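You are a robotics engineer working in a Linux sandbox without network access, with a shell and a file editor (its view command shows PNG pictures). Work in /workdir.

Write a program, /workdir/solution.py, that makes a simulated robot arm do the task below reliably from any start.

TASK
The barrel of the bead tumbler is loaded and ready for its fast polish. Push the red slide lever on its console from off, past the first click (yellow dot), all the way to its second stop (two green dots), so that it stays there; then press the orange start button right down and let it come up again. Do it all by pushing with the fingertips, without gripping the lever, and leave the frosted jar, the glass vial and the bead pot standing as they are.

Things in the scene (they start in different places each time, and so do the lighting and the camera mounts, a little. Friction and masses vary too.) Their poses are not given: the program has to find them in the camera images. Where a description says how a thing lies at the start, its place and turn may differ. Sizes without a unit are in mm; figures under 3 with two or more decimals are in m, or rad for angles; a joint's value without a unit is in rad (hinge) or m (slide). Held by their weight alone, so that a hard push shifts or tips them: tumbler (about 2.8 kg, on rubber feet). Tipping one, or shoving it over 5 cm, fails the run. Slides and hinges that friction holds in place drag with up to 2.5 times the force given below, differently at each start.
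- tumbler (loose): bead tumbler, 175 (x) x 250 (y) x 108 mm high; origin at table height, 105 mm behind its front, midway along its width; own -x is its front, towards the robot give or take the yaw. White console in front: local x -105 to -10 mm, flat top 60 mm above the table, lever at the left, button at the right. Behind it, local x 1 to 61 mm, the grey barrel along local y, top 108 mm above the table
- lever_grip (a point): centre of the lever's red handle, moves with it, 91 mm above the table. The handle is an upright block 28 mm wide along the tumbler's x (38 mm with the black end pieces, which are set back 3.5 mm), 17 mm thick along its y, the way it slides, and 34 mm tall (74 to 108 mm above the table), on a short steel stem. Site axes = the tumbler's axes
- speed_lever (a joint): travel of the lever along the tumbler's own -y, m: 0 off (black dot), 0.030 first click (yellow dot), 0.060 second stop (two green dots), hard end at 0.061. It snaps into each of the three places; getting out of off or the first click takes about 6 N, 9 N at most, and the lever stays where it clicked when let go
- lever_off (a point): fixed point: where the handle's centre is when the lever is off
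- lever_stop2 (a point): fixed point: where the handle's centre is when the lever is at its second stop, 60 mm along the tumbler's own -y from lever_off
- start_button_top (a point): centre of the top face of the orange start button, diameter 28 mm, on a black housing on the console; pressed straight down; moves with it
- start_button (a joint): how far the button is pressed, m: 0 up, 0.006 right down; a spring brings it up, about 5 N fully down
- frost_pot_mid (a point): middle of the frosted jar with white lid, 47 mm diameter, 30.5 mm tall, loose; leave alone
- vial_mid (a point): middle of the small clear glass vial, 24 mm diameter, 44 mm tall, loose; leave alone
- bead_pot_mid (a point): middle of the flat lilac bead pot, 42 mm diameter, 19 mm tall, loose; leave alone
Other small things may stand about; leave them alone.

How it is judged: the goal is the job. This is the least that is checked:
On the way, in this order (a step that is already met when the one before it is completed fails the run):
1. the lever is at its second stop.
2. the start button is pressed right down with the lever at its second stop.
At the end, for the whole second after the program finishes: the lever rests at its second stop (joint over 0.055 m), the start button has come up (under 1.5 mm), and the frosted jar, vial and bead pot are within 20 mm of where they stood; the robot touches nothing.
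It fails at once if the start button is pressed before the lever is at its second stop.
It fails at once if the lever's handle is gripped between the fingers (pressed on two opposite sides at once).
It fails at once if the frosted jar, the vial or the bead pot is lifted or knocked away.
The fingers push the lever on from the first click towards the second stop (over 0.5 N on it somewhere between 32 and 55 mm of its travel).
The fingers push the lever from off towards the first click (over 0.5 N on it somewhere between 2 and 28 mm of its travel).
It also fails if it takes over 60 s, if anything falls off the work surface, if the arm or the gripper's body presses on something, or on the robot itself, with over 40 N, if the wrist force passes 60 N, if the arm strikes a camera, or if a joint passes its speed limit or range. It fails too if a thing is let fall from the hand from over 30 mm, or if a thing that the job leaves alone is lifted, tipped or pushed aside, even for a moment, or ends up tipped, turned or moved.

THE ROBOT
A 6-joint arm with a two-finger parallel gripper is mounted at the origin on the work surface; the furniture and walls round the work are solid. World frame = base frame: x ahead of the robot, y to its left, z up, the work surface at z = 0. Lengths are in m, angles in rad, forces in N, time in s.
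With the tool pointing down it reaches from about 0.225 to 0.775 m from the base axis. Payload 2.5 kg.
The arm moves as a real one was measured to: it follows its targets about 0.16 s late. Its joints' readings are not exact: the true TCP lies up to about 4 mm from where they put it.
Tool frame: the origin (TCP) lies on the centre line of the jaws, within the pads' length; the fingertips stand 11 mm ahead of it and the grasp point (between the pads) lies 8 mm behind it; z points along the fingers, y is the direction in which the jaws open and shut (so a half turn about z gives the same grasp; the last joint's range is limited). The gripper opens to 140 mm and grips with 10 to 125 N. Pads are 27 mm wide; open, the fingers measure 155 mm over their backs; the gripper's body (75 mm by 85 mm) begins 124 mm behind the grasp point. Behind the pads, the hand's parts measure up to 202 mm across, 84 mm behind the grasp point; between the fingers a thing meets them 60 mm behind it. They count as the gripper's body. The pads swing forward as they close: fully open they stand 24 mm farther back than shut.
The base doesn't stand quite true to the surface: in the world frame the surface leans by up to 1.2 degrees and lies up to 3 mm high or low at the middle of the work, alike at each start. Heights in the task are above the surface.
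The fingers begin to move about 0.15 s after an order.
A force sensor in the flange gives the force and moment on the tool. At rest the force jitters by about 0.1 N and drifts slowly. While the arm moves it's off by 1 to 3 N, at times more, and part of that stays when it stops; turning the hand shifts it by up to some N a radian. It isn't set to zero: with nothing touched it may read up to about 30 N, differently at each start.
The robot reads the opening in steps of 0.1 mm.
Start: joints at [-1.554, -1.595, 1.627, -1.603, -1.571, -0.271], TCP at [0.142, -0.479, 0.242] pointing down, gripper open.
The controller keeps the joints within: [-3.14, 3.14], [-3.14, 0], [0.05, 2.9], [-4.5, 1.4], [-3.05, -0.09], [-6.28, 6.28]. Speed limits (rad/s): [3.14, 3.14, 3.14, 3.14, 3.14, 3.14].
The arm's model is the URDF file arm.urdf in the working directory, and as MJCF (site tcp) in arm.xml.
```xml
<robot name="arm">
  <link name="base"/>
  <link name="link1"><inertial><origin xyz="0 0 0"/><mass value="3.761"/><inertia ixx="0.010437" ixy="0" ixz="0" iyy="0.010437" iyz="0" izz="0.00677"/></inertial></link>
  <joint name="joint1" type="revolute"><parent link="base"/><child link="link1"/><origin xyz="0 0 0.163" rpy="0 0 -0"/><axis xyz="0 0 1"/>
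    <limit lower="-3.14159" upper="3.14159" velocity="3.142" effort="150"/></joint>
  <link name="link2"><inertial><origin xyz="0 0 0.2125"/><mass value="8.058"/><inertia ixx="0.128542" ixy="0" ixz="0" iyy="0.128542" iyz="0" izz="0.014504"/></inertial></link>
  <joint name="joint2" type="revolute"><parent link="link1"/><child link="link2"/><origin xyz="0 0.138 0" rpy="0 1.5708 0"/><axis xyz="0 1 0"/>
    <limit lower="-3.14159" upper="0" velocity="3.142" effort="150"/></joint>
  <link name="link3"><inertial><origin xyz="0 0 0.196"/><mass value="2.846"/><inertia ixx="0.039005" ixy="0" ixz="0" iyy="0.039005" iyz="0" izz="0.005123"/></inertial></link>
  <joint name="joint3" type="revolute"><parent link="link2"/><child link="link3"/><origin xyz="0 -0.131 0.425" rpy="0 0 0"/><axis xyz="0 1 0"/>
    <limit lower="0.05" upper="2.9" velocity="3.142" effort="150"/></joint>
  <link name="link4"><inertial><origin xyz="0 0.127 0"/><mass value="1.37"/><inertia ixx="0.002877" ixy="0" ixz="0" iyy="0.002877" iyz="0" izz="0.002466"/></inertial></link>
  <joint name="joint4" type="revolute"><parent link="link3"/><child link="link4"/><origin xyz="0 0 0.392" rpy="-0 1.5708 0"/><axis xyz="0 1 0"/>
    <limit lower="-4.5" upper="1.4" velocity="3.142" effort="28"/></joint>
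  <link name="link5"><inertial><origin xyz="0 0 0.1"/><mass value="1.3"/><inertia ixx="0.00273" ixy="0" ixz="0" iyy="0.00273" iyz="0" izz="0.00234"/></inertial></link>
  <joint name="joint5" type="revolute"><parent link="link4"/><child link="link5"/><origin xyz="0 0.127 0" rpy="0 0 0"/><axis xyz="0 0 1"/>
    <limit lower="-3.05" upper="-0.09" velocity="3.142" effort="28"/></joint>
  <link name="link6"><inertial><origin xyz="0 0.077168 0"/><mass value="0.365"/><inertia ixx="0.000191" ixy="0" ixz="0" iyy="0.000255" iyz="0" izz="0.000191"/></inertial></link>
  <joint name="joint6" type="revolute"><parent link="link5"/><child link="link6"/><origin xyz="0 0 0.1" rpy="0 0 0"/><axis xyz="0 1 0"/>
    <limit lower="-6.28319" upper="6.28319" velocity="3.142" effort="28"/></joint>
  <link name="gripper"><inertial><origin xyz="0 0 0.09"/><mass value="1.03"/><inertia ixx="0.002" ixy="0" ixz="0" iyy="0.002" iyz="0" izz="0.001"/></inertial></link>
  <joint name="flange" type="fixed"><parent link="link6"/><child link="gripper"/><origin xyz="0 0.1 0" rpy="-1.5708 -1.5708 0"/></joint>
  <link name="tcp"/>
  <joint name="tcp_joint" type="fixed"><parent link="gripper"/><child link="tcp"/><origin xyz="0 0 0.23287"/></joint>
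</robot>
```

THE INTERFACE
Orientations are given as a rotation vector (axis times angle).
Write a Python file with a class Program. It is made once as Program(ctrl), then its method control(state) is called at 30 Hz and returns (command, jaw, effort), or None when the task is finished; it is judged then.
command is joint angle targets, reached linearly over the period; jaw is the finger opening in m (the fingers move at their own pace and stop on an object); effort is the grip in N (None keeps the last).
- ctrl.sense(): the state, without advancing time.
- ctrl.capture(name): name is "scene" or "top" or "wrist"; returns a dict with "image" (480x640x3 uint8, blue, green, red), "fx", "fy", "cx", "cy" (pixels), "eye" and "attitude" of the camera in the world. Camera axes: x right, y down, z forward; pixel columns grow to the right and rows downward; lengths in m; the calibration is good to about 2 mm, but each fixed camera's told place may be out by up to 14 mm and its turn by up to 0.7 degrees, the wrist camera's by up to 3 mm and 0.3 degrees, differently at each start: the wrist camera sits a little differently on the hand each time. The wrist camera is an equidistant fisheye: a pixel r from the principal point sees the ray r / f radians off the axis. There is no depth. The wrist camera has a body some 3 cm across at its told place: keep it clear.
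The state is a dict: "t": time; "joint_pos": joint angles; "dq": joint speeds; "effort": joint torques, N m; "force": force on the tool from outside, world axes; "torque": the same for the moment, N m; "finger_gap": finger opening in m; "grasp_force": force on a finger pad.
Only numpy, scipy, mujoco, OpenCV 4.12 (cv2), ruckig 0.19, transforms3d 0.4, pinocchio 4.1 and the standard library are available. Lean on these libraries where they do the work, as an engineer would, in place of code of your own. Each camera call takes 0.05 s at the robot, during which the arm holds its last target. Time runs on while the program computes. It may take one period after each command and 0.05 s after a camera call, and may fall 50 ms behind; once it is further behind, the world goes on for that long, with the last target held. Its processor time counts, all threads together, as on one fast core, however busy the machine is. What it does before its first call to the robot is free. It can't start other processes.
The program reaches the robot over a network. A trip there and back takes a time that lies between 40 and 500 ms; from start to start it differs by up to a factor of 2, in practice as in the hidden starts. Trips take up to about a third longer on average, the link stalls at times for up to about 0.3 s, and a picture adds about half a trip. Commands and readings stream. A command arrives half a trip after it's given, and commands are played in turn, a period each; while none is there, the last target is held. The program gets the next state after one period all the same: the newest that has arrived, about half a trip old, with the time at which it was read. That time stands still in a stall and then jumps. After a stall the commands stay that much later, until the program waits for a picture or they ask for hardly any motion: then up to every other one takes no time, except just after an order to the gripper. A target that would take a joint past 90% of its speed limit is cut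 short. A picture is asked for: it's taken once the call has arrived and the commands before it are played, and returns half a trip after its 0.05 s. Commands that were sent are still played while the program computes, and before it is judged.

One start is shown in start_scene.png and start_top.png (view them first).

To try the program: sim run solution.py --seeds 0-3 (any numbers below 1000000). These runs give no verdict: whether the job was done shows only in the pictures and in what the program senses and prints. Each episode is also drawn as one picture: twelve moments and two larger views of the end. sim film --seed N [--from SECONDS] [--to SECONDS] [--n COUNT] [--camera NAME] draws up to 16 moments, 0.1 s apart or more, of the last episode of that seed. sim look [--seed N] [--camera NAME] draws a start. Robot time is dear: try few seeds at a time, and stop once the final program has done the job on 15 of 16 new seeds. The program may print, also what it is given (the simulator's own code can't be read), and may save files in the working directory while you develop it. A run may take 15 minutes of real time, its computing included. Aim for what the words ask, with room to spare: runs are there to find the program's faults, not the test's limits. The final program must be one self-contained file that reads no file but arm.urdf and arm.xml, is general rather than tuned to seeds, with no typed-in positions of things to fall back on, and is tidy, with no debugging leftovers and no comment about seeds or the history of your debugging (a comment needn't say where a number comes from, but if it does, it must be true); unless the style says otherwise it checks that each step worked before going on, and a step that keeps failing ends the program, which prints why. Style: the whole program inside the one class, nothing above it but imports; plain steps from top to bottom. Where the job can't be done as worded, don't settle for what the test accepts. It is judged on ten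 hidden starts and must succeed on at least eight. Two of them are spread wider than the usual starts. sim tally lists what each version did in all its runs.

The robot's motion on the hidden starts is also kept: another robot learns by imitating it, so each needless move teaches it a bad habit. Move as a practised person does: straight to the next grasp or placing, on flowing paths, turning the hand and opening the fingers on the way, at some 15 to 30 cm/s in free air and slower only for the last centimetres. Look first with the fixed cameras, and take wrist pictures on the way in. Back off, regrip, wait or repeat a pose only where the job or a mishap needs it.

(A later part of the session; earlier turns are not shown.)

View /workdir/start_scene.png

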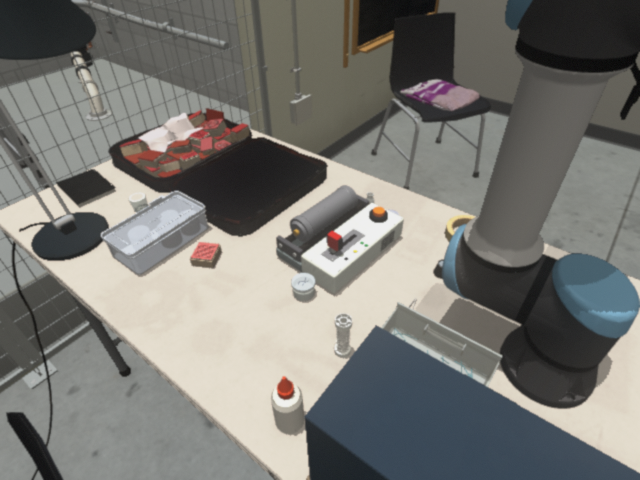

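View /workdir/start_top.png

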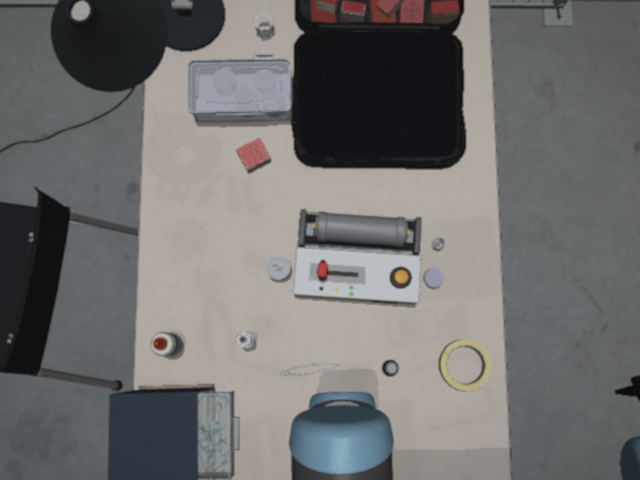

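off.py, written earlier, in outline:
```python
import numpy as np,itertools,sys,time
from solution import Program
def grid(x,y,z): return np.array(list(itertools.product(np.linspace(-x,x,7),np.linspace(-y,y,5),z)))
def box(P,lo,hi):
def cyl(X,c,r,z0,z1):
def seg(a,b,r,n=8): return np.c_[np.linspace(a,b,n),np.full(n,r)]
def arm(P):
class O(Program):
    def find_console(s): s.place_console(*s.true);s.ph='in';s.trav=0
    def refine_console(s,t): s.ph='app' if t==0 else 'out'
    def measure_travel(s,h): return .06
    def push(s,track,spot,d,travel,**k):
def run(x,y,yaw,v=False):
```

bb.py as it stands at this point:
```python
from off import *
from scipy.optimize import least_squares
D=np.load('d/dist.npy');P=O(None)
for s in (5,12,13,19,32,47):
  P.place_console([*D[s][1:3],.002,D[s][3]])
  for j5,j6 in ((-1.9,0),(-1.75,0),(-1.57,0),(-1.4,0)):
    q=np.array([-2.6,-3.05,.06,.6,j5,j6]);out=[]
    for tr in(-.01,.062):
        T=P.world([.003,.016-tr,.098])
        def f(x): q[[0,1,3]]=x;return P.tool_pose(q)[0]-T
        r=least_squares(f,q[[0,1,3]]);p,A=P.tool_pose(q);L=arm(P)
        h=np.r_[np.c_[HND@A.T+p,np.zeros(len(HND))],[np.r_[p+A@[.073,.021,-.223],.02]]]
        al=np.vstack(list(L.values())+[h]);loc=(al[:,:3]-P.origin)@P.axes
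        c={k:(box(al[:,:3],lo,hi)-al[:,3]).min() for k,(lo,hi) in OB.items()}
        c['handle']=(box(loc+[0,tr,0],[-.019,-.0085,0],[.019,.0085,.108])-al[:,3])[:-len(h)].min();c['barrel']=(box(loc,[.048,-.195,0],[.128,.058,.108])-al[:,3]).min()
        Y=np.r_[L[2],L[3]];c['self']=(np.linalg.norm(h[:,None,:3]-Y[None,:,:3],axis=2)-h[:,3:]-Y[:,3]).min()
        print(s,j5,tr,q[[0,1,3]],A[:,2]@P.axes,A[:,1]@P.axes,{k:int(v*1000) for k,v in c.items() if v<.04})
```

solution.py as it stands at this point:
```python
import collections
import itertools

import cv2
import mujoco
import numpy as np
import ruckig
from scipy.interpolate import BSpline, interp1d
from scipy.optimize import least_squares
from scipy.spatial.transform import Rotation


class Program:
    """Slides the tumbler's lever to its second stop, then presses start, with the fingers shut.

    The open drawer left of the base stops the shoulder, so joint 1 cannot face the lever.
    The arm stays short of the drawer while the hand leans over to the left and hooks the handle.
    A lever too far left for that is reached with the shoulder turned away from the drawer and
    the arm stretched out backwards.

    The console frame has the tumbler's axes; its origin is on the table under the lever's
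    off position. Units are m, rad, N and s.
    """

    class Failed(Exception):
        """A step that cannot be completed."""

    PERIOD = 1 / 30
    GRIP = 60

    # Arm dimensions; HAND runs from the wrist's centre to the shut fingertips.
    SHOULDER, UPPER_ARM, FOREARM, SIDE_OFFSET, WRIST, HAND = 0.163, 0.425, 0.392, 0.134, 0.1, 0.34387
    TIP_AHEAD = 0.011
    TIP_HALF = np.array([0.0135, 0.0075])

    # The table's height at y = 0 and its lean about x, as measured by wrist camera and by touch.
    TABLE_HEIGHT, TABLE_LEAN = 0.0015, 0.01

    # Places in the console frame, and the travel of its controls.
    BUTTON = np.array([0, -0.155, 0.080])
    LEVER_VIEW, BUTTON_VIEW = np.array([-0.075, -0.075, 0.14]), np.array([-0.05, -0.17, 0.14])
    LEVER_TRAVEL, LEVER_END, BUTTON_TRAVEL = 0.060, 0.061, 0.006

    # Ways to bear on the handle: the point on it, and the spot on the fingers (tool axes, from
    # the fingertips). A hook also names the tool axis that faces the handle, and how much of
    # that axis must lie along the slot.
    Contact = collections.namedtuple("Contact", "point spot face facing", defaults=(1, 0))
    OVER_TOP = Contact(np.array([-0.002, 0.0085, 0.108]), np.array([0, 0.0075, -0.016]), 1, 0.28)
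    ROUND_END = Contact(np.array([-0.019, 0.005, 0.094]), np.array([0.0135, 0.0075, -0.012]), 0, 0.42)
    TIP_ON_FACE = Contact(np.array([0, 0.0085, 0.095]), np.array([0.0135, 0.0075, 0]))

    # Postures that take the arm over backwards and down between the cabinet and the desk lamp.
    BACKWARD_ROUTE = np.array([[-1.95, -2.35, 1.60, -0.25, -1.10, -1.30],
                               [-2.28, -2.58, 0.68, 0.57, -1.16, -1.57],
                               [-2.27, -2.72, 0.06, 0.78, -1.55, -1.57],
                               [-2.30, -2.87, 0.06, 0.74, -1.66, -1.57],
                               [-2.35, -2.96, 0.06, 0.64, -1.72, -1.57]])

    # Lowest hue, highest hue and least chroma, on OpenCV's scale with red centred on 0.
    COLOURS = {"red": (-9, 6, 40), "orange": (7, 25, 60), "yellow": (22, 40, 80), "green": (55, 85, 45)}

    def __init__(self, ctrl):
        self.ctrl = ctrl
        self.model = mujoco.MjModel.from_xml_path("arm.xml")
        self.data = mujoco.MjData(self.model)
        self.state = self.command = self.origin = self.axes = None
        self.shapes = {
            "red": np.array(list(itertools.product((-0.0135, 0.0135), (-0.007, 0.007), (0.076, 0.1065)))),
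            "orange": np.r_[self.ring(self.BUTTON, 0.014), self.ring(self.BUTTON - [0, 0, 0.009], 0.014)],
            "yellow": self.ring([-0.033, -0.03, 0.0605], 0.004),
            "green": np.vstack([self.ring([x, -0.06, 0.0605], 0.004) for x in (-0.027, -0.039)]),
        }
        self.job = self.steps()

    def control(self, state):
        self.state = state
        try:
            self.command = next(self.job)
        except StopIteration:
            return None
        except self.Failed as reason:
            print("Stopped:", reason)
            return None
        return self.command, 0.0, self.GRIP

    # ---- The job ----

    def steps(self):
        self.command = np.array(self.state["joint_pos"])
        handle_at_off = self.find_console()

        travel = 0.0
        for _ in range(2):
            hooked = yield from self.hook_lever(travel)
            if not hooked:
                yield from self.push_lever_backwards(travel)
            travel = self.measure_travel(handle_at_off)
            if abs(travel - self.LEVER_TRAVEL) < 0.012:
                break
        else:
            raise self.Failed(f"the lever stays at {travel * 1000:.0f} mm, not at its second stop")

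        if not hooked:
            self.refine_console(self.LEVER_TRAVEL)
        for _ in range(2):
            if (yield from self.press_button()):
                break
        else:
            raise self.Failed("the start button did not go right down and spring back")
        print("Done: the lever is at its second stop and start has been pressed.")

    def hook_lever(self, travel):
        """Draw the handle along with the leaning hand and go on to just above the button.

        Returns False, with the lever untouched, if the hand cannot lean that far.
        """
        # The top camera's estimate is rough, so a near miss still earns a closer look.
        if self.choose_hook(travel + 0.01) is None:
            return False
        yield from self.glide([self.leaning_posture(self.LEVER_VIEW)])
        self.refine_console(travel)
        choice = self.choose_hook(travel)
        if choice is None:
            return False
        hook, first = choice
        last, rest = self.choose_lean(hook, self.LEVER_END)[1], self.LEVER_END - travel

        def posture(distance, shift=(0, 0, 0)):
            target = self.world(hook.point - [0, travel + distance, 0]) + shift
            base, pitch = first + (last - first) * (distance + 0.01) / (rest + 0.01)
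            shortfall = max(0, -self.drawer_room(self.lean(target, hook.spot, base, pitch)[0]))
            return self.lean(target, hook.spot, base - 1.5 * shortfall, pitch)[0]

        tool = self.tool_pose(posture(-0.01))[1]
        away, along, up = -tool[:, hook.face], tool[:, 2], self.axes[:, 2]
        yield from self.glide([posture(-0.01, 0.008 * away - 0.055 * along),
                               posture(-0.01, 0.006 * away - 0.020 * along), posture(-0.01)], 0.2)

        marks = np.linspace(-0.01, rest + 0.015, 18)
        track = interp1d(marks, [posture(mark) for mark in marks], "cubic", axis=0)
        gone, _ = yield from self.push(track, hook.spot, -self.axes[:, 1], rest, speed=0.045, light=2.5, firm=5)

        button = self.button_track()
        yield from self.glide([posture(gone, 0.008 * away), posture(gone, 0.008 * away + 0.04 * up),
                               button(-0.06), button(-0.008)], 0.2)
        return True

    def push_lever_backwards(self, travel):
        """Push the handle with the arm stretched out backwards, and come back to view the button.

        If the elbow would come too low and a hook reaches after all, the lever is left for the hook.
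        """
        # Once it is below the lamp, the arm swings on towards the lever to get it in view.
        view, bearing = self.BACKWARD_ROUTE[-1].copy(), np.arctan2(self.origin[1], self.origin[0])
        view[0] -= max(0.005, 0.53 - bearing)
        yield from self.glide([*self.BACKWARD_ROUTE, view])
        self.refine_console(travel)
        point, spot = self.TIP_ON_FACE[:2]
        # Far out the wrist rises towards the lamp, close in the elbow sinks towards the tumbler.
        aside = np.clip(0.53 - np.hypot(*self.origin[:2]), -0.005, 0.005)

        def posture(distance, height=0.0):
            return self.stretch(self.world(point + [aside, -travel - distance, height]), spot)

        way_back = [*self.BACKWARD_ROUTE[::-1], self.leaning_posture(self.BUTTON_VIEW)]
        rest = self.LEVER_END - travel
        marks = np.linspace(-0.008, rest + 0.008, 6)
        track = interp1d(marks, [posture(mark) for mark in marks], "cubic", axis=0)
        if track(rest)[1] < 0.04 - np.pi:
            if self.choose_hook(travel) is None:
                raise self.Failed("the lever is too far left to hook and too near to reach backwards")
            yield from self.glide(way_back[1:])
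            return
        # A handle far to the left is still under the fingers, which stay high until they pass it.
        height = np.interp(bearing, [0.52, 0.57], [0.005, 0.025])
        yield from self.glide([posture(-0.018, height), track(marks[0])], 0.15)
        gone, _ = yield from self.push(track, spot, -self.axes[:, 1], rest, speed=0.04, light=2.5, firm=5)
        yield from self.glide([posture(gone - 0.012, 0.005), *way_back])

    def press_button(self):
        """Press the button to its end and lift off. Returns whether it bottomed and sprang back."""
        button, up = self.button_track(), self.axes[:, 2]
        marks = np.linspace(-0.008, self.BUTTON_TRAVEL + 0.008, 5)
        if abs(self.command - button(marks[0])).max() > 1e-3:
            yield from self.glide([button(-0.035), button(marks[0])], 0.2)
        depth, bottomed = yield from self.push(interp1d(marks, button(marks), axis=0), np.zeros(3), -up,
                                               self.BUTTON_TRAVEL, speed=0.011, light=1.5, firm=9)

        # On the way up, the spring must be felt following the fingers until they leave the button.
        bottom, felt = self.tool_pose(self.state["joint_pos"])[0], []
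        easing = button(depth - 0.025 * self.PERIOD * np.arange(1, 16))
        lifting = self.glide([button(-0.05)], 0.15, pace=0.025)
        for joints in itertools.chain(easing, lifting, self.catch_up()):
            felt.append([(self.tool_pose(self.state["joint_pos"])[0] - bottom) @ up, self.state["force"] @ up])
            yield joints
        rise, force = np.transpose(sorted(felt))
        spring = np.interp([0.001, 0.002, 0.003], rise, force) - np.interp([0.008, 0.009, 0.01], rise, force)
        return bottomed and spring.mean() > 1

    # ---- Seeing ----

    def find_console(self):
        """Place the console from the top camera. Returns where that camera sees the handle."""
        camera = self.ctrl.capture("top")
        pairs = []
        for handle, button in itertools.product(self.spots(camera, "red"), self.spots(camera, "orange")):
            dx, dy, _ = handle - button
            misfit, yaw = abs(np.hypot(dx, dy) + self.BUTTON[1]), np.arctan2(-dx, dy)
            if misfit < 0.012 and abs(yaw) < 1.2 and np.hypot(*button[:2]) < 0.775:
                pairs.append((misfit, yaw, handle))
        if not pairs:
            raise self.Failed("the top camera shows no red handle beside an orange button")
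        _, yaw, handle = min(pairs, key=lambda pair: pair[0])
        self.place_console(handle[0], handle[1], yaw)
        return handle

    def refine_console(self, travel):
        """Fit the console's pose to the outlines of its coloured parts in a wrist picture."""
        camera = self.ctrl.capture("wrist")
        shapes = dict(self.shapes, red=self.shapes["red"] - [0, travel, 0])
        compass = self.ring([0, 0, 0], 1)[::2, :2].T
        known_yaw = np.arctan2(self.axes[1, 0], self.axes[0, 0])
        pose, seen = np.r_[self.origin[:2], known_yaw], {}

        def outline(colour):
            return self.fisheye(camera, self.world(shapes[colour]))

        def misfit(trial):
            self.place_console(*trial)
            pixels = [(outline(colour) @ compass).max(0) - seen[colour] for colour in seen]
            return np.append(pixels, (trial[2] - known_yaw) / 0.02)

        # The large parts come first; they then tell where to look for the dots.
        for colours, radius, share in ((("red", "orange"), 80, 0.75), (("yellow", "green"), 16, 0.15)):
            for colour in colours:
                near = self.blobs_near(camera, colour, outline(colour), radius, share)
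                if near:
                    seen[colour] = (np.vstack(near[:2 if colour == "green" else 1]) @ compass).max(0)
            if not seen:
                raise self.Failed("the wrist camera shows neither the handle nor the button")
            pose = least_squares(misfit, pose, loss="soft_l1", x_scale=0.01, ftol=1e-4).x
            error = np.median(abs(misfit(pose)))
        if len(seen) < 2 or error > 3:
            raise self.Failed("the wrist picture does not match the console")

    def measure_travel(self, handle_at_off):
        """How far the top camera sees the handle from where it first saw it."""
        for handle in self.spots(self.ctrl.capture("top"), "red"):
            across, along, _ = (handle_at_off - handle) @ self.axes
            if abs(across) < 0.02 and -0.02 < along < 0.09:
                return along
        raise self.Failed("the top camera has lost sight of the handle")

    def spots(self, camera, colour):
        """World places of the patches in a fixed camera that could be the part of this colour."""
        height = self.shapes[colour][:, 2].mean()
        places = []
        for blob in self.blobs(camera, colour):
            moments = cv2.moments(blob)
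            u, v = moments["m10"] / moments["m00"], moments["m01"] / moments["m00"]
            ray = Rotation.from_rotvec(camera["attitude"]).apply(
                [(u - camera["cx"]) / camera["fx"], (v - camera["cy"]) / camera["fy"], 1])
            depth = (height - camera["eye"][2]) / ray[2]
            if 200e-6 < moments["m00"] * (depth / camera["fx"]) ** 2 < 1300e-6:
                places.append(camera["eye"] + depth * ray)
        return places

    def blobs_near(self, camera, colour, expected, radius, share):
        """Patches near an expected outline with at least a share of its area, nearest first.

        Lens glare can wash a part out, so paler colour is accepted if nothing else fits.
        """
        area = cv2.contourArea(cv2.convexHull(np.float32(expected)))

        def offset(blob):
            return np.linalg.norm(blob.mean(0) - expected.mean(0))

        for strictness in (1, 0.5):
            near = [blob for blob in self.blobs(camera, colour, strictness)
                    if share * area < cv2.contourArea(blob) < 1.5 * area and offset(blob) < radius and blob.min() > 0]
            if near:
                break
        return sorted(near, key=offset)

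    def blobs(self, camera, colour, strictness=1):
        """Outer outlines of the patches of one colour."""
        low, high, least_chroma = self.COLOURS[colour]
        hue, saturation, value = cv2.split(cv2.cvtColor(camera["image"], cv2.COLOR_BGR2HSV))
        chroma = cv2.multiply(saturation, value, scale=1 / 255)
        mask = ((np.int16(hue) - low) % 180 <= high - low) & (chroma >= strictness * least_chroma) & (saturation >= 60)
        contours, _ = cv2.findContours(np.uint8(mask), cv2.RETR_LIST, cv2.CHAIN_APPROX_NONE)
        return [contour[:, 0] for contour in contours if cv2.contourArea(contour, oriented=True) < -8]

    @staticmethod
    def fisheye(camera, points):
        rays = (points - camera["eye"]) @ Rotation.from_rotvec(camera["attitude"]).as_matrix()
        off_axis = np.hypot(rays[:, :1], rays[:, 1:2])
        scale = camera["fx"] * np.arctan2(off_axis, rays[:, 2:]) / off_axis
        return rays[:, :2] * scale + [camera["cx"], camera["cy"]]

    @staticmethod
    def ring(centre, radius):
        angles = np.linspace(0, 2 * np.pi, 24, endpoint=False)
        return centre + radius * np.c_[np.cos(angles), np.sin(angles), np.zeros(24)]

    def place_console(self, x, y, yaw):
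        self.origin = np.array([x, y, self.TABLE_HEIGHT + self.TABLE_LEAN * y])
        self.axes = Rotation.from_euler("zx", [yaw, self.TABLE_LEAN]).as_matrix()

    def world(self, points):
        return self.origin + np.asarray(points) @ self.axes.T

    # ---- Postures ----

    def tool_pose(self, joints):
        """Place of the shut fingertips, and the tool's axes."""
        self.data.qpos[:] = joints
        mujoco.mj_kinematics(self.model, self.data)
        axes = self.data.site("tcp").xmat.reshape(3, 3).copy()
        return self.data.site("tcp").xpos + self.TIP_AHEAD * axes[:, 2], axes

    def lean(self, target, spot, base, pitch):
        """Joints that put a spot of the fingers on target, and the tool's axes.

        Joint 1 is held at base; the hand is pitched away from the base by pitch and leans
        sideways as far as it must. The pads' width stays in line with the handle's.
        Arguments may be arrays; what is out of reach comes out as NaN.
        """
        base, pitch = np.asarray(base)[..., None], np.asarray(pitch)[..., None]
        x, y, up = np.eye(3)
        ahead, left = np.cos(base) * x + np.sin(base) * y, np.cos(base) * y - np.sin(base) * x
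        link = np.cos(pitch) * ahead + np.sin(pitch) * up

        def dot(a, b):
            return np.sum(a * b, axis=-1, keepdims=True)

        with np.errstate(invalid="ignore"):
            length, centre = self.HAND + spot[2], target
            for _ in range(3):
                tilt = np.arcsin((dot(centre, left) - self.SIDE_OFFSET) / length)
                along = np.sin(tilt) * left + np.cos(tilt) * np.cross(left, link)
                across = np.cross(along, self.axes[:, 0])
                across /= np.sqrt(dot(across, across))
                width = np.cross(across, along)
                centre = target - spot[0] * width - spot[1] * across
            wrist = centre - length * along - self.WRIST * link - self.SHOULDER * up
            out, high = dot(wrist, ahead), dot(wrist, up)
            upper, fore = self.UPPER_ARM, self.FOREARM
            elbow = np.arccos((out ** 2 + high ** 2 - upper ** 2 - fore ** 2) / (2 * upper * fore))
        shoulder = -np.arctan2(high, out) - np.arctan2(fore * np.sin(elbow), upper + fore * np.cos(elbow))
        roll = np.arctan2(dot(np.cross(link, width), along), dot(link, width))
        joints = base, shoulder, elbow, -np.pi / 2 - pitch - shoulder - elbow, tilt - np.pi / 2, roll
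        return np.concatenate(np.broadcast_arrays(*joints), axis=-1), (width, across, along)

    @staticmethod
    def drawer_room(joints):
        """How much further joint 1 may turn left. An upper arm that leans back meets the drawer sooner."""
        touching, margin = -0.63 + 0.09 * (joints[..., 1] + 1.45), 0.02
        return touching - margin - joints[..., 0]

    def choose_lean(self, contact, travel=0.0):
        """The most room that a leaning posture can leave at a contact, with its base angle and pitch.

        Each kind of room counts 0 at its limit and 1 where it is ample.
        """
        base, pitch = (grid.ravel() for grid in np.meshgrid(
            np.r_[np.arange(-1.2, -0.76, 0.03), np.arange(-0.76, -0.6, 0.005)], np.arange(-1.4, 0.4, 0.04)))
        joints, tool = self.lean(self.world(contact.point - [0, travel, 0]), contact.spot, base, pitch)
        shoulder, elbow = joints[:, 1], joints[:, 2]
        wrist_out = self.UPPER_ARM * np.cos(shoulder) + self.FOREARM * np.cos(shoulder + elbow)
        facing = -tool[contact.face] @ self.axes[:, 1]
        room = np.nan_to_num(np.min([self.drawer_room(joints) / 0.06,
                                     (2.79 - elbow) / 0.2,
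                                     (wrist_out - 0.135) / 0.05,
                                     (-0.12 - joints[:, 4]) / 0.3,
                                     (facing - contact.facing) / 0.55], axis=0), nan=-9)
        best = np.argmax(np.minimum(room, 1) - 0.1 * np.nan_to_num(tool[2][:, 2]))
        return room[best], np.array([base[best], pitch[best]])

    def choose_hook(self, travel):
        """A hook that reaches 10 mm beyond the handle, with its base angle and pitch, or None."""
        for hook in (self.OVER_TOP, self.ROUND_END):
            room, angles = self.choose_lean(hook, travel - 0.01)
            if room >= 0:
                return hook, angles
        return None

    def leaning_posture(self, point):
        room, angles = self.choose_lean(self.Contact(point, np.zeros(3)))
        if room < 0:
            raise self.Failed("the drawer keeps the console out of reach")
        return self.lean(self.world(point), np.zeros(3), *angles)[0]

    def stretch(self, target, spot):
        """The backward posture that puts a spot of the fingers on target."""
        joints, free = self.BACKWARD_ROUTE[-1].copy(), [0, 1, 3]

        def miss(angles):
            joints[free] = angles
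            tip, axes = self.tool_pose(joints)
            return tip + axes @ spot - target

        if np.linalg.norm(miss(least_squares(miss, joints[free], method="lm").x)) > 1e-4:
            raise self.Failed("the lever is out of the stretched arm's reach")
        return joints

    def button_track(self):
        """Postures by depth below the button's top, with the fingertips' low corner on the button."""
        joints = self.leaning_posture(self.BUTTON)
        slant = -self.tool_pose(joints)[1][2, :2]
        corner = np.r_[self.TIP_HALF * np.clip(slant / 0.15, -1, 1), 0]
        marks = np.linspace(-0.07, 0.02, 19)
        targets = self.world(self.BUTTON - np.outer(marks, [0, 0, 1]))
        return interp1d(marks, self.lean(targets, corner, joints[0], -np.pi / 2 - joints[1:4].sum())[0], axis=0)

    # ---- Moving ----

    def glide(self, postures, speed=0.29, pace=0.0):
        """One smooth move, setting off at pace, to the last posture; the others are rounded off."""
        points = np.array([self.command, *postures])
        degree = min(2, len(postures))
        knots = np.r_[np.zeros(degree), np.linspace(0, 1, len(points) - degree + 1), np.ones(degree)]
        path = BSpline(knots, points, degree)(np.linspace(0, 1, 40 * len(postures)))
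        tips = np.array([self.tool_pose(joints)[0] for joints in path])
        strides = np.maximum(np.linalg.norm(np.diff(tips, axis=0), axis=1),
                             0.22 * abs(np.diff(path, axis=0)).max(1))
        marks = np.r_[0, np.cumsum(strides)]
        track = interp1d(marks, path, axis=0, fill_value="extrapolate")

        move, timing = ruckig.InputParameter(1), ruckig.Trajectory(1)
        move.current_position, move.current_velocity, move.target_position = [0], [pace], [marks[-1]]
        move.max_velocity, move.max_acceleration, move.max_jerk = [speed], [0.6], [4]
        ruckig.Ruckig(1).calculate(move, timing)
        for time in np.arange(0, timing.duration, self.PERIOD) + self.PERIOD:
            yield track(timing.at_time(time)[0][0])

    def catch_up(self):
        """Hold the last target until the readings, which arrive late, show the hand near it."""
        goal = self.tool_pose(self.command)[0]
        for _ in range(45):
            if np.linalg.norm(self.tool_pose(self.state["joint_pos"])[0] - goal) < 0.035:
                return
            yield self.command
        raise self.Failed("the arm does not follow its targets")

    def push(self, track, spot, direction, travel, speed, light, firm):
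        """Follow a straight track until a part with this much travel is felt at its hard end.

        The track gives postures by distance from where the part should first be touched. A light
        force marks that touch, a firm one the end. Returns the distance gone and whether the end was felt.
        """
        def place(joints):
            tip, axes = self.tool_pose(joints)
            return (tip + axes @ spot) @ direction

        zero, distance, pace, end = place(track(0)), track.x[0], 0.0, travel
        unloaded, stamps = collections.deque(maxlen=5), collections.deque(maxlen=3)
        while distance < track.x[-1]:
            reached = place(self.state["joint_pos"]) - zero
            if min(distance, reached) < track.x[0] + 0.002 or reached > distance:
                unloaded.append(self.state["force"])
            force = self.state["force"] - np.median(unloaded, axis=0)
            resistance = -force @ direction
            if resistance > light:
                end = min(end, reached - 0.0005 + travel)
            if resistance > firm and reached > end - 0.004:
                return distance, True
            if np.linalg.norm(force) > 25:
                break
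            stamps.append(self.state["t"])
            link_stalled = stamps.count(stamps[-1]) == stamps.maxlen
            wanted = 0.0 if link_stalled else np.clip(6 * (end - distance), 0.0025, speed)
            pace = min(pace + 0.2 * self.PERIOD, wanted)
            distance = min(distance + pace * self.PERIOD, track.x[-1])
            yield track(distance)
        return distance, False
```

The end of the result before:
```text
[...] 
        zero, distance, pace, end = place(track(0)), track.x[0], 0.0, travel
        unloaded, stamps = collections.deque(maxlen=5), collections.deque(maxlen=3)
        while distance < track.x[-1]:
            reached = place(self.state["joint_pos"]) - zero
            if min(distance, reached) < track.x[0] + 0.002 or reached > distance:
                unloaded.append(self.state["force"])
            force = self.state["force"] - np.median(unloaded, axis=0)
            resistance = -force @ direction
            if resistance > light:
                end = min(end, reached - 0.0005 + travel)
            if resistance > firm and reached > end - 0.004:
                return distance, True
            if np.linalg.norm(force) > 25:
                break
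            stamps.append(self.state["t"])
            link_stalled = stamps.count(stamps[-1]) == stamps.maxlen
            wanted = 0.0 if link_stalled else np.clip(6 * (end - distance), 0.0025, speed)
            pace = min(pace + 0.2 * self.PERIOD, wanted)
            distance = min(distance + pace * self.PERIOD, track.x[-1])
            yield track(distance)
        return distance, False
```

```bash
cd /workdir; cat > fz.py <<'E'
from off import *
from multiprocessing import Pool
import re
D=np.load('d/dist.npy')
def one(i):
    rng=np.random.default_rng(i);r=rng.uniform(.46,.575);a=rng.uniform(-.32,.5) if i%2 else rng.uniform(.15,.5);yaw=a-.13+rng.normal()*.25
    x=r*np.cos(a)-.057*np.cos(yaw)-.07*np.sin(yaw);y=r*np.sin(a)-.057*np.sin(yaw)+.07*np.cos(yaw)
    if y>.31:return ''
    try:o=run(x,y,yaw)
    except Exception as e:o='EXC '+repr(e)[:80]
    return '%.3f %.3f %.2f %s'%(x,y,yaw,o)
for o in Pool(4).map(one,range(240)):
    if 'EXC' in o or re.search(r'(?<!spool):-|j1:1?\d\(|v[2-9]',o):print(o)
E
OMP_NUM_THREADS=1 python3 fz.py
cat solution.py devtail.py > dev.py; cat >> dev.py <<'E'
_Q=Program
class Program(_Q):
    n=0
    def push(s,track,spot,direction,travel,**k):
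        s.n+=1
        if s.n in(1,3):
            m=np.linspace(track.x[0],travel*.4,5);track=interp1d(m,track(m),axis=0)
        return (yield from super().push(track,spot,direction,travel,**k))
E
sim run dev.py --seeds 49;  cat solution.py devtail.py > dev.py; sim run dev.py --seeds 47
```

```text
Stopped: the lever is out of the stretched arm's reach
Stopped: the lever is too far left to hook and too near to reach backwards
Stopped: the lever is out of the stretched arm's reach
Stopped: the lever is too far left to hook and too near to reach backwards
Stopped: the lever is out of the stretched arm's reach
Stopped: the lever is too far left to hook and too near to reach backwards
0.506 0.201 -0.10 [ 0.013  0.007 -0.012]T9.9 len1.14 v1.03 btn:29(press) self:-2(app) j1:27(push) wout:-4(app) fh_out:6(out)
0.394 0.275 -0.03 [ 0.013  0.007 -0.012]T9.1 len1.15 v0.91 btn:11(app) cons:-2(app) spool:-16(push) bottle:16(app) wout:29(app) fh_out:6(out)
0.454 0.237 -0.02 [ 0.013  0.007 -0.012]T9.3 len1.13 v0.91 btn:12(app) cons:-1(app) spool:10(push) j1:24(app) fh_out:6(out)
0.425 0.289 -0.05 [0.013 0.007 0.   ]T13.6 len2.50 v1.26 fh_in:15(in) btn:28(press) barrel:-1(push) bottle:-3(push) drawer:19(in) self2:15(out)
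0.434 0.250 0.59 [ 0.013  0.007 -0.012]T9.6 len1.14 v0.91 btn:26(press) spool:21(app) fh_out:-1(out)
seed 49: ran (24.4 s)
  peaks (forces smoothed over 0.04 s; joint_speed as a share of its limit): {'wrist_N': 14.72, 'joint_speed': 0.32}
  printed:
    key 448_212
    origin [0.4452 0.2144 0.0036] yaw 0.298
    push (np.float64(0.0244), False) t 5.1833 6.0417
    travel 0.0297
    origin [0.4452 0.2142 0.0036] yaw 0.295
    push (np.float64(0.0341197410664112), True) t 10.9167 13.475
    travel 0.0612
    push (np.float64(0.0024000000000000002), False) t 14.8583 16.2167
    push (np.float64(0.009064811164444445), True) t 18.125 21.0917
    Done: the lever is at its second stop and start has been pressed.
seed 49 drawn, picture: /workdir/pics/film_24_49.png
1 run
seed 47: ran (21.27 s)
  peaks (forces smoothed over 0.04 s; joint_speed as a share of its limit): {'wrist_N': 16.19, 'joint_speed': 0.4}
  printed:
    key 444_272
    origin [0.4296 0.2564 0.0041] yaw 0.303
    push (np.float64(0.0610281087237639), True) t 6.1083 9.05
    travel 0.062
    origin [0.4332 0.2597 0.0041] yaw 0.296
    push (np.float64(0.009123277082926018), True) t 15.275 18.0417
    Done: the lever is at its second stop and start has been pressed.
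seed 47 drawn, picture: /workdir/pics/film_25_47.png
1 run
```

```bash
cd /workdir; python3 - <<'E'
s=open('solution.py').read()
def rep(a,b):
    global s
    assert a in s,a;s=s.replace(a,b)
rep('''            shortfall = max(0, -self.drawer_room(self.lean(target, hook.spot, base, pitch)[0]))
            return self.lean(target, hook.spot, base - 1.5 * shortfall, pitch)[0]
''','''            return self.lean_clear(target, hook.spot, base, pitch)
''')
rep('''    def choose_lean(''','''    def wrist_room(self, joints):
        """How much nearer the wrist may come to the arm's own shoulder."""
        shoulder, elbow = joints[..., 1], joints[..., 2]
        return self.UPPER_ARM * np.cos(shoulder) + self.FOREARM * np.cos(shoulder + elbow) - 0.135

    def lean_clear(self, target, spot, base, pitch):
        """A leaning posture whose base angle and pitch give way as far as drawer and shoulder demand."""
        for _ in range(40):
            joints = self.lean(target, spot, base, pitch)[0]
            drawer, wrist = self.drawer_room(joints), self.wrist_room(joints)
            if drawer > -0.001 and wrist > -0.001:
                return joints
            base, pitch = base + min(0, drawer), pitch + 4 * min(0, wrist)
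        raise self.Failed("no posture at the lever keeps clear of the drawer and the shoulder")

    def choose_lean(''')
rep('''        shoulder, elbow = joints[:, 1], joints[:, 2]
        wrist_out = self.UPPER_ARM * np.cos(shoulder) + self.FOREARM * np.cos(shoulder + elbow)
''','')
rep("(2.79 - elbow) / 0.2","(2.79 - joints[:, 2]) / 0.2");rep("(wrist_out - 0.135) / 0.05","self.wrist_room(joints) / 0.05")
rep('''0.008 * away - 0.055 * along),
                               posture(-0.01, 0.006 * away - 0.020 * along), posture(-0.01)], 0.2)''','''0.008 * away - 0.05 * along + 0.015 * up),
                               posture(-0.01, 0.006 * away - 0.02 * along + 0.006 * up), posture(-0.01)], 0.17)''')
rep('''[posture(gone, 0.008 * away), posture(gone, 0.008 * away + 0.04 * up),''','''[posture(gone, 0.01 * away), posture(gone, 0.01 * away + 0.05 * up),''')
open('solution.py','w').write(s)
E
sed -i 's/(?<!spool):-/(?<!spool):-|(cons|fh_out|self):\\d\\(/' fz.py; OMP_NUM_THREADS=1 python3 fz.py
```

```text
Stopped: the lever is out of the stretched arm's reach
Stopped: the lever is too far left to hook and too near to reach backwards
Stopped: the lever is out of the stretched arm's reach
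Stopped: the lever is too far left to hook and too near to reach backwards
Stopped: the lever is out of the stretched arm's reach
Stopped: the lever is too far left to hook and too near to reach backwards
0.416 0.271 0.22 [ 0.013  0.007 -0.012]T9.3 len1.15 v0.91 btn:25(press) spool:-13(app) j1:27(app) fh_out:7(out)
0.506 0.201 -0.10 [ 0.013  0.007 -0.012]T10.2 len1.13 v1.03 btn:29(press) self:15(push) j1:25(app) wout:29(app) fh_app:0(app) fh_out:7(out)
0.380 0.257 0.41 [ 0.013  0.007 -0.012]T8.8 len1.12 v0.91 btn:26(press) spool:-14(app) bottle:22(app) fh_out:7(out)
0.451 0.191 -0.24 [ 0.     0.007 -0.016]T9.1 len1.12 v0.83 btn:22(app) self:24(app) j1:19(app) fh_app:3(app)
0.467 0.177 0.06 [ 0.     0.007 -0.016]T8.9 len1.10 v0.90 j1:19(app)
0.429 0.220 -0.13 [ 0.013  0.007 -0.012]T9.3 len1.12 v0.91 btn:18(app) cons:2(app) spool:9(app) fh_out:7(out)
0.414 0.218 -0.07 [ 0.     0.007 -0.016]T8.8 len1.13 v0.77 btn:22(push) j1:19(app) wout:29(app) fh_app:3(app)
0.446 0.209 0.36 [ 0.     0.007 -0.016]T8.8 len1.11 v0.86 btn:27(press) j1:19(app) fh_app:3(app)
0.419 0.222 0.04 [ 0.013  0.007 -0.012]T9.0 len1.11 v0.91 cons:11(app) spool:2(app) fh_out:7(out)
0.453 0.227 0.39 [ 0.013  0.007 -0.012]T9.3 len1.12 v0.91 btn:25(press) fh_out:7(out)
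0.389 0.257 0.00 [ 0.013  0.007 -0.012]T9.0 len1.13 v0.91 btn:25(app) cons:4(app) spool:-15(push) bottle:26(app) fh_out:7(out)
0.394 0.275 -0.03 [ 0.013  0.007 -0.012]T9.2 len1.15 v0.91 btn:14(app) cons:0(app) spool:-16(push) bottle:16(app) wout:29(app) fh_out:7(out)
0.498 0.154 0.16 [ 0.     0.007 -0.016]T9.0 len1.09 v0.91 btn:29(press) j1:19(app)
0.453 0.217 0.51 [ 0.     0.007 -0.016]T9.0 len1.13 v0.90 btn:25(press) self:23(app) j1:19(app) fh_app:3(app)
0.487 0.186 -0.15 [ 0.013  0.007 -0.012]T9.4 len1.12 v0.91 cons:7(app) self:20(push) fh_app:3(app) fh_out:7(out)
0.340 0.271 0.19 [ 0.013  0.007 -0.012]T8.7 len1.13 v0.91 btn:29(press) cons:6(app) spool:-16(push) bottle:2(app) drawer:15(app)
0.454 0.237 -0.02 [ 0.013  0.007 -0.012]T9.4 len1.14 v0.91 btn:14(app) cons:0(app) spool:10(app) j1:24(app) fh_out:7(out)
0.457 0.168 -0.14 [ 0.     0.007 -0.016]T8.8 len1.10 v0.78 j1:19(app)
0.425 0.289 -0.05 [0.013 0.007 0.   ]T13.6 len2.50 v1.26 fh_in:15(in) btn:28(press) barrel:-1(push) bottle:-3(push) drawer:19(in) self2:15(out)
0.469 0.220 0.06 [ 0.013  0.007 -0.012]T9.0 len1.12 v0.91 btn:27(press) fh_out:7(out)
0.385 0.243 0.19 [ 0.     0.007 -0.016]T8.6 len1.13 v0.77 btn:29(press) spool:7(app) j1:19(app) wout:28(app) fh_app:2(app)
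0.435 0.253 -0.01 [ 0.013  0.007 -0.012]T9.4 len1.15 v0.91 btn:16(app) cons:1(app) spool:-11(app) j1:21(app) fh_out:7(out)
0.416 0.210 -0.29 [ 0.     0.007 -0.016]T8.8 len1.14 v0.77 btn:16(app) j1:19(app) fh_app:3(app)
0.501 0.187 -0.06 [ 0.013  0.007 -0.012]T9.2 len1.11 v0.91 btn:29(press) self:25(push) j1:23(app) fh_app:3(app) fh_out:7(out)
0.480 0.158 0.05 [ 0.     0.007 -0.016]T8.8 len1.09 v0.91 j1:19(app)
0.435 0.263 0.54 [ 0.013  0.007 -0.012]T9.8 len1.16 v0.91 btn:25(press) spool:-2(app) fh_out:4(out)
0.427 0.225 -0.10 [ 0.013  0.007 -0.012]T9.0 len1.12 v0.91 btn:26(app) cons:5(app) spool:9(push) wout:27(app) fh_out:7(out)
0.457 0.163 -0.34 [ 0.     0.007 -0.016]T9.0 len1.11 v0.81 j1:19(app)
0.456 0.203 0.07 [ 0.     0.007 -0.016]T9.0 len1.12 v0.87 btn:29(press) self:20(app) j1:19(app) fh_app:2(app)
0.434 0.250 0.59 [ 0.013  0.007 -0.012]T9.7 len1.15 v0.91 btn:26(press) spool:21(push) fh_out:1(out)
0.455 0.197 -0.06 [ 0.     0.007 -0.016]T9.1 len1.12 v0.87 self:22(app) j1:19(app) fh_app:3(app)
```

```bash
cd /workdir; sim run solution.py --seeds 1000-1007 | grep -v "printed\|drawn"
```

```text
seed 1000: ran (15.28 s)
  peaks (forces smoothed over 0.04 s; joint_speed as a share of its limit): {'wrist_N': 15.61, 'joint_speed': 0.29}
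    Done: the lever is at its second stop and start has been pressed.
seed 1001: ran (14.5 s)
  peaks (forces smoothed over 0.04 s; joint_speed as a share of its limit): {'wrist_N': 14.81, 'joint_speed': 0.18}
    Done: the lever is at its second stop and start has been pressed.
seed 1002: ran (15.99 s)
  peaks (forces smoothed over 0.04 s; joint_speed as a share of its limit): {'wrist_N': 16.58, 'joint_speed': 0.21}
    Done: the lever is at its second stop and start has been pressed.
seed 1003: ran (13.73 s)
  peaks (forces smoothed over 0.04 s; joint_speed as a share of its limit): {'wrist_N': 14.83, 'joint_speed': 0.17}
    Done: the lever is at its second stop and start has been pressed.
seed 1004: ran (13.92 s)
  peaks (forces smoothed over 0.04 s; joint_speed as a share of its limit): {'wrist_N': 17.02, 'joint_speed': 0.23}
    Done: the lever is at its second stop and start has been pressed.
seed 1005: ran (15.2 s)
  peaks (forces smoothed over 0.04 s; joint_speed as a share of its limit): {'wrist_N': 16.5, 'joint_speed': 0.21}
    Done: the lever is at its second stop and start has been pressed.
seed 1006: ran (17.34 s)
  peaks (forces smoothed over 0.04 s; joint_speed as a share of its limit): {'wrist_N': 21.05, 'joint_speed': 0.26}
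    Done: the lever is at its second stop and start has been pressed.
seed 1007: ran (24.06 s)
  peaks (forces smoothed over 0.04 s; joint_speed as a share of its limit): {'wrist_N': 15.86, 'joint_speed': 0.4}
    Done: the lever is at its second stop and start has been pressed.
8 run
```

```bash
cd /workdir; sim run solution.py --seeds 1008-1015 | grep -v "printed\|drawn"
for s in $(seq 1000 1015); do f=$(sim look --seed $s --camera top | awk '{print $2}'); mv $f L/t$s.png; done
python3 -c "
import cv2,numpy as np,glob
I=[]
for s in range(1000,1016):
  e=cv2.resize(cv2.imread(glob.glob('pics/film_*_%d.png'%s)[0])[675:,600:],(640,480),interpolation=2);a=cv2.imread('L/t%d.png'%s)
  im=np.vstack([a[170:390,140:500],e[170:390,140:500]]).copy();cv2.putText(im,str(s),(5,15),0,.5,(0,0,255));I.append(cv2.resize(im,None,fx=1.15,fy=1.15))
cv2.imwrite('m.png',np.vstack([np.hstack(I[r:r+4]) for r in range(0,16,4)]))"
```

View /workdir/m.png

```text
seed 1008: ran (15.55 s)
  peaks (forces smoothed over 0.04 s; joint_speed as a share of its limit): {'wrist_N': 16.17, 'joint_speed': 0.21}
    Done: the lever is at its second stop and start has been pressed.
seed 1009: ran (15.73 s)
  peaks (forces smoothed over 0.04 s; joint_speed as a share of its limit): {'wrist_N': 13.74, 'joint_speed': 0.23}
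    Done: the lever is at its second stop and start has been pressed.
seed 1010: ran (15.05 s)
  peaks (forces smoothed over 0.04 s; joint_speed as a share of its limit): {'wrist_N': 16.07, 'joint_speed': 0.23}
    Done: the lever is at its second stop and start has been pressed.
seed 1011: ran (16.32 s)
  peaks (forces smoothed over 0.04 s; joint_speed as a share of its limit): {'wrist_N': 16.45, 'joint_speed': 0.27}
    Done: the lever is at its second stop and start has been pressed.
seed 1012: ran (17.85 s)
  peaks (forces smoothed over 0.04 s; joint_speed as a share of its limit): {'wrist_N': 17.65, 'joint_speed': 0.29}
    Done: the lever is at its second stop and start has been pressed.
seed 1013: ran (15.65 s)
  peaks (forces smoothed over 0.04 s; joint_speed as a share of its limit): {'wrist_N': 14.75, 'joint_speed': 0.22}
    Done: the lever is at its second stop and start has been pressed.
seed 1014: ran (14.96 s)
  peaks (forces smoothed over 0.04 s; joint_speed as a share of its limit): {'wrist_N': 13.89, 'joint_speed': 0.23}
    Done: the lever is at its second stop and start has been pressed.
seed 1015: ran (15.07 s)
  peaks (forces smoothed over 0.04 s; joint_speed as a share of its limit): {'wrist_N': 13.82, 'joint_speed': 0.27}
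    Done: the lever is at its second stop and start has been pressed.
8 run
```

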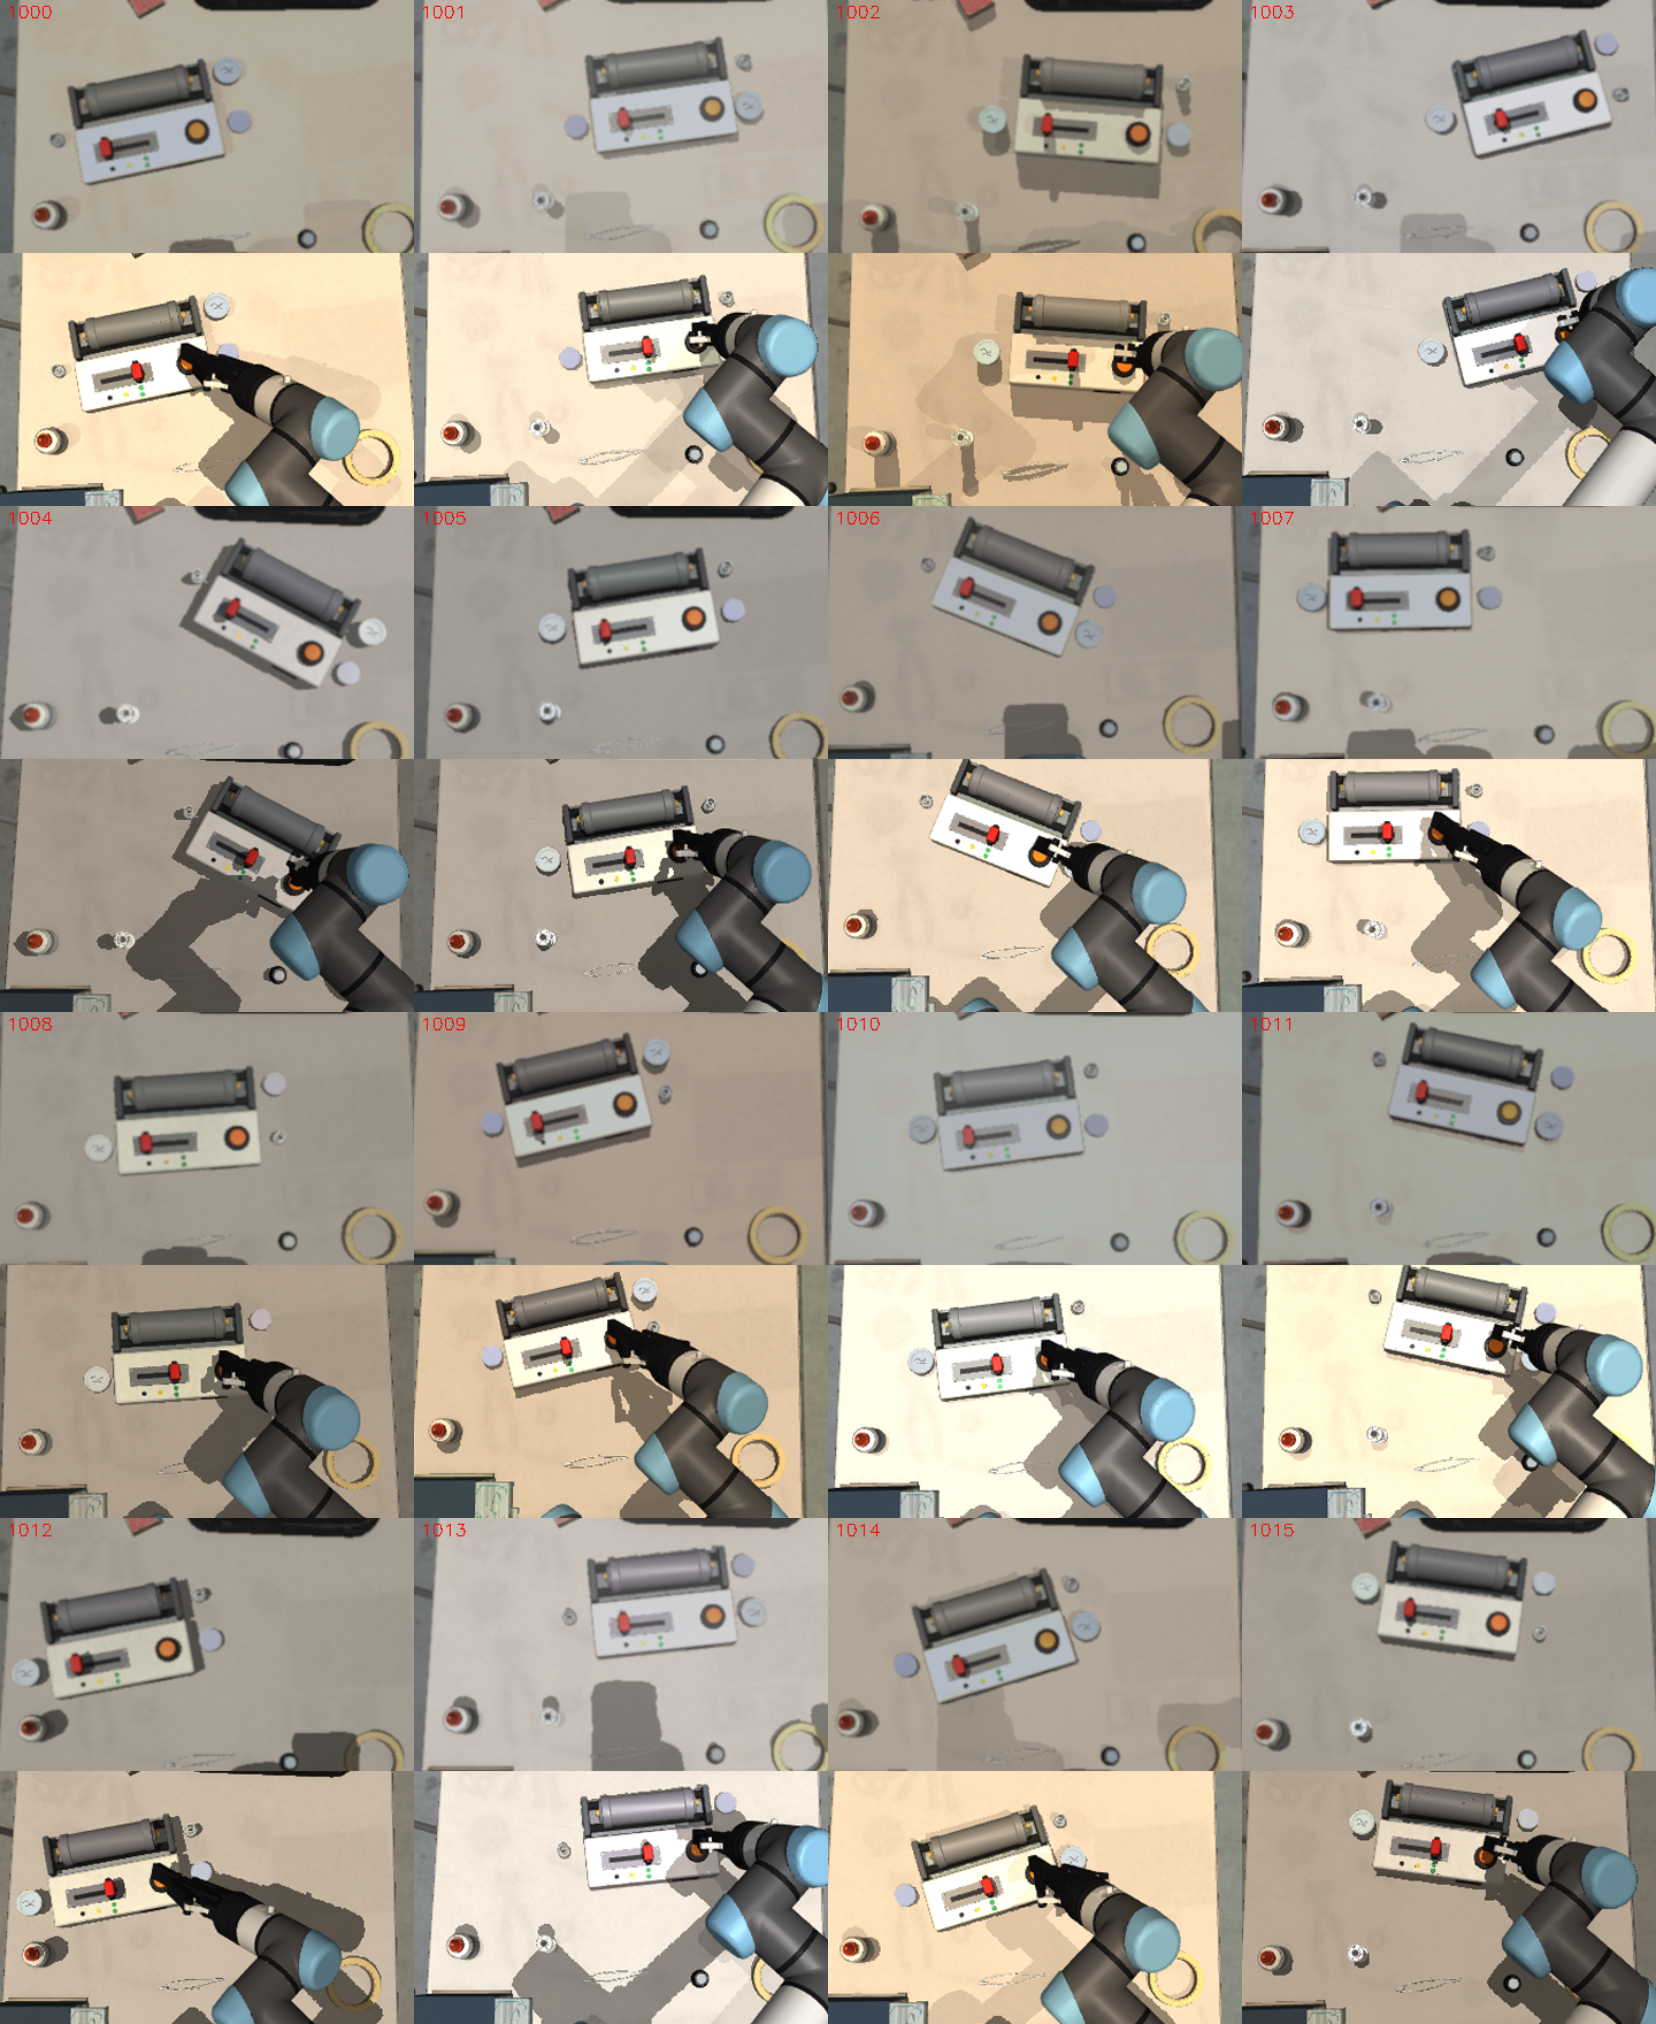

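```bash
cd /workdir; python3 - <<'E'
from off import *
P=O(None)
for r in(.46,.52,.57):
 for a in(-.1,-.2,-.3,-.4):
  o=[]
  for dy in(-.5,-.13,.25,.5):
    yaw=a+dy;P.place_console(r*np.cos(a)-.057*np.cos(yaw)-.07*np.sin(yaw),r*np.sin(a)-.057*np.sin(yaw)+.07*np.cos(yaw),yaw)
    P.tool_pose(P.button_track()(-.008));al=np.vstack(list(arm(P).values()));h=P.world([0,-.06,.1]);d=np.array([.28,.035,1.38])-h;d/=np.linalg.norm(d)
    o.append(int(1000*(np.linalg.norm(np.cross(al[:,:3]-h,d),axis=1)-al[:,3]).min()))
  print(r,a,o)
E
```

```text
0.46 -0.1 [77, 69, 52, 43]
0.46 -0.2 [62, 43, 27, 15]
0.46 -0.3 [54, 47, 33, 16]
0.46 -0.4 [55, 48, 34, 27]
0.52 -0.1 [94, 91, 74, 67]
0.52 -0.2 [74, 62, 44, 36]
0.52 -0.3 [50, 43, 35, 21]
0.52 -0.4 [56, 51, 36, 31]
0.57 -0.1 [108, 109, 93, 87]
0.57 -0.2 [85, 75, 59, 52]
0.57 -0.3 [62, 44, 33, 24]
0.57 -0.4 [49, 45, 42, 27]
```

```bash
cd /workdir; mkdir -p /tmp/devfiles; for f in *.py; do [ $f = solution.py ] || mv $f /tmp/devfiles; done; mv d L o1 o2 o3 o4 m.png /tmp/devfiles; rm -rf __pycache__; ls; grep -nE "seed|print\(|open\(" solution.py; sim tally
```

```text
arm.urdf
arm.xml
pics
solution.py
start_scene.png
start_top.png
82:            print("Stopped:", reason)
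110:        print("Done: the lever is at its second stop and start has been pressed.")
versions 1-2: 4 runs
version 3, p2.py: 1 runs, on seeds 0; peak wrist force 1 N, highest fall 0 mm, largest shift of a thing to be left alone 0 mm
version 4, p3.py: 1 runs, on seeds 1; peak wrist force 1 N, highest fall 0 mm, largest shift of a thing to be left alone 0 mm
version 5, p4.py: 1 runs, on seeds 0; peak wrist force 1 N, highest fall 0 mm, largest shift of a thing to be left alone 0 mm
version 6, p5.py: 2 runs, on seeds 0,6; peak wrist force 1 N, highest fall 0 mm, largest shift of a thing to be left alone 0 mm
version 7, dev.py: 2 runs, on seeds 0,6; peak wrist force 16 N, highest fall 0 mm, largest shift of a thing to be left alone 3 mm
version 8, p6.py: 1 runs, on seeds 0; peak wrist force 1 N, highest fall 0 mm, largest shift of a thing to be left alone 0 mm
version 9, p6.py: 1 runs, on seeds 0; peak wrist force 1 N, highest fall 0 mm, largest shift of a thing to be left alone 0 mm
version 10, dev.py: 4 runs, on seeds 2,8,13,22; peak wrist force 17 N, highest fall 0 mm, largest shift of a thing to be left alone 4 mm
version 11, dev.py: 6 runs, on seeds 5,21,32,49,55,61; peak wrist force 20 N, highest fall 0 mm, largest shift of a thing to be left alone 4 mm
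version 12, dev.py: 1 runs, on seeds 49; peak wrist force 15 N, highest fall 0 mm, largest shift of a thing to be left alone 4 mm
version 13, dev.py: 1 runs, on seeds 47; peak wrist force 16 N, highest fall 0 mm, largest shift of a thing to be left alone 3 mm
version 14, solution.py as it stands: 16 runs, on seeds 1000-1015; peak wrist force 21 N, highest fall 0 mm, largest shift of a thing to be left alone 7 mm
```

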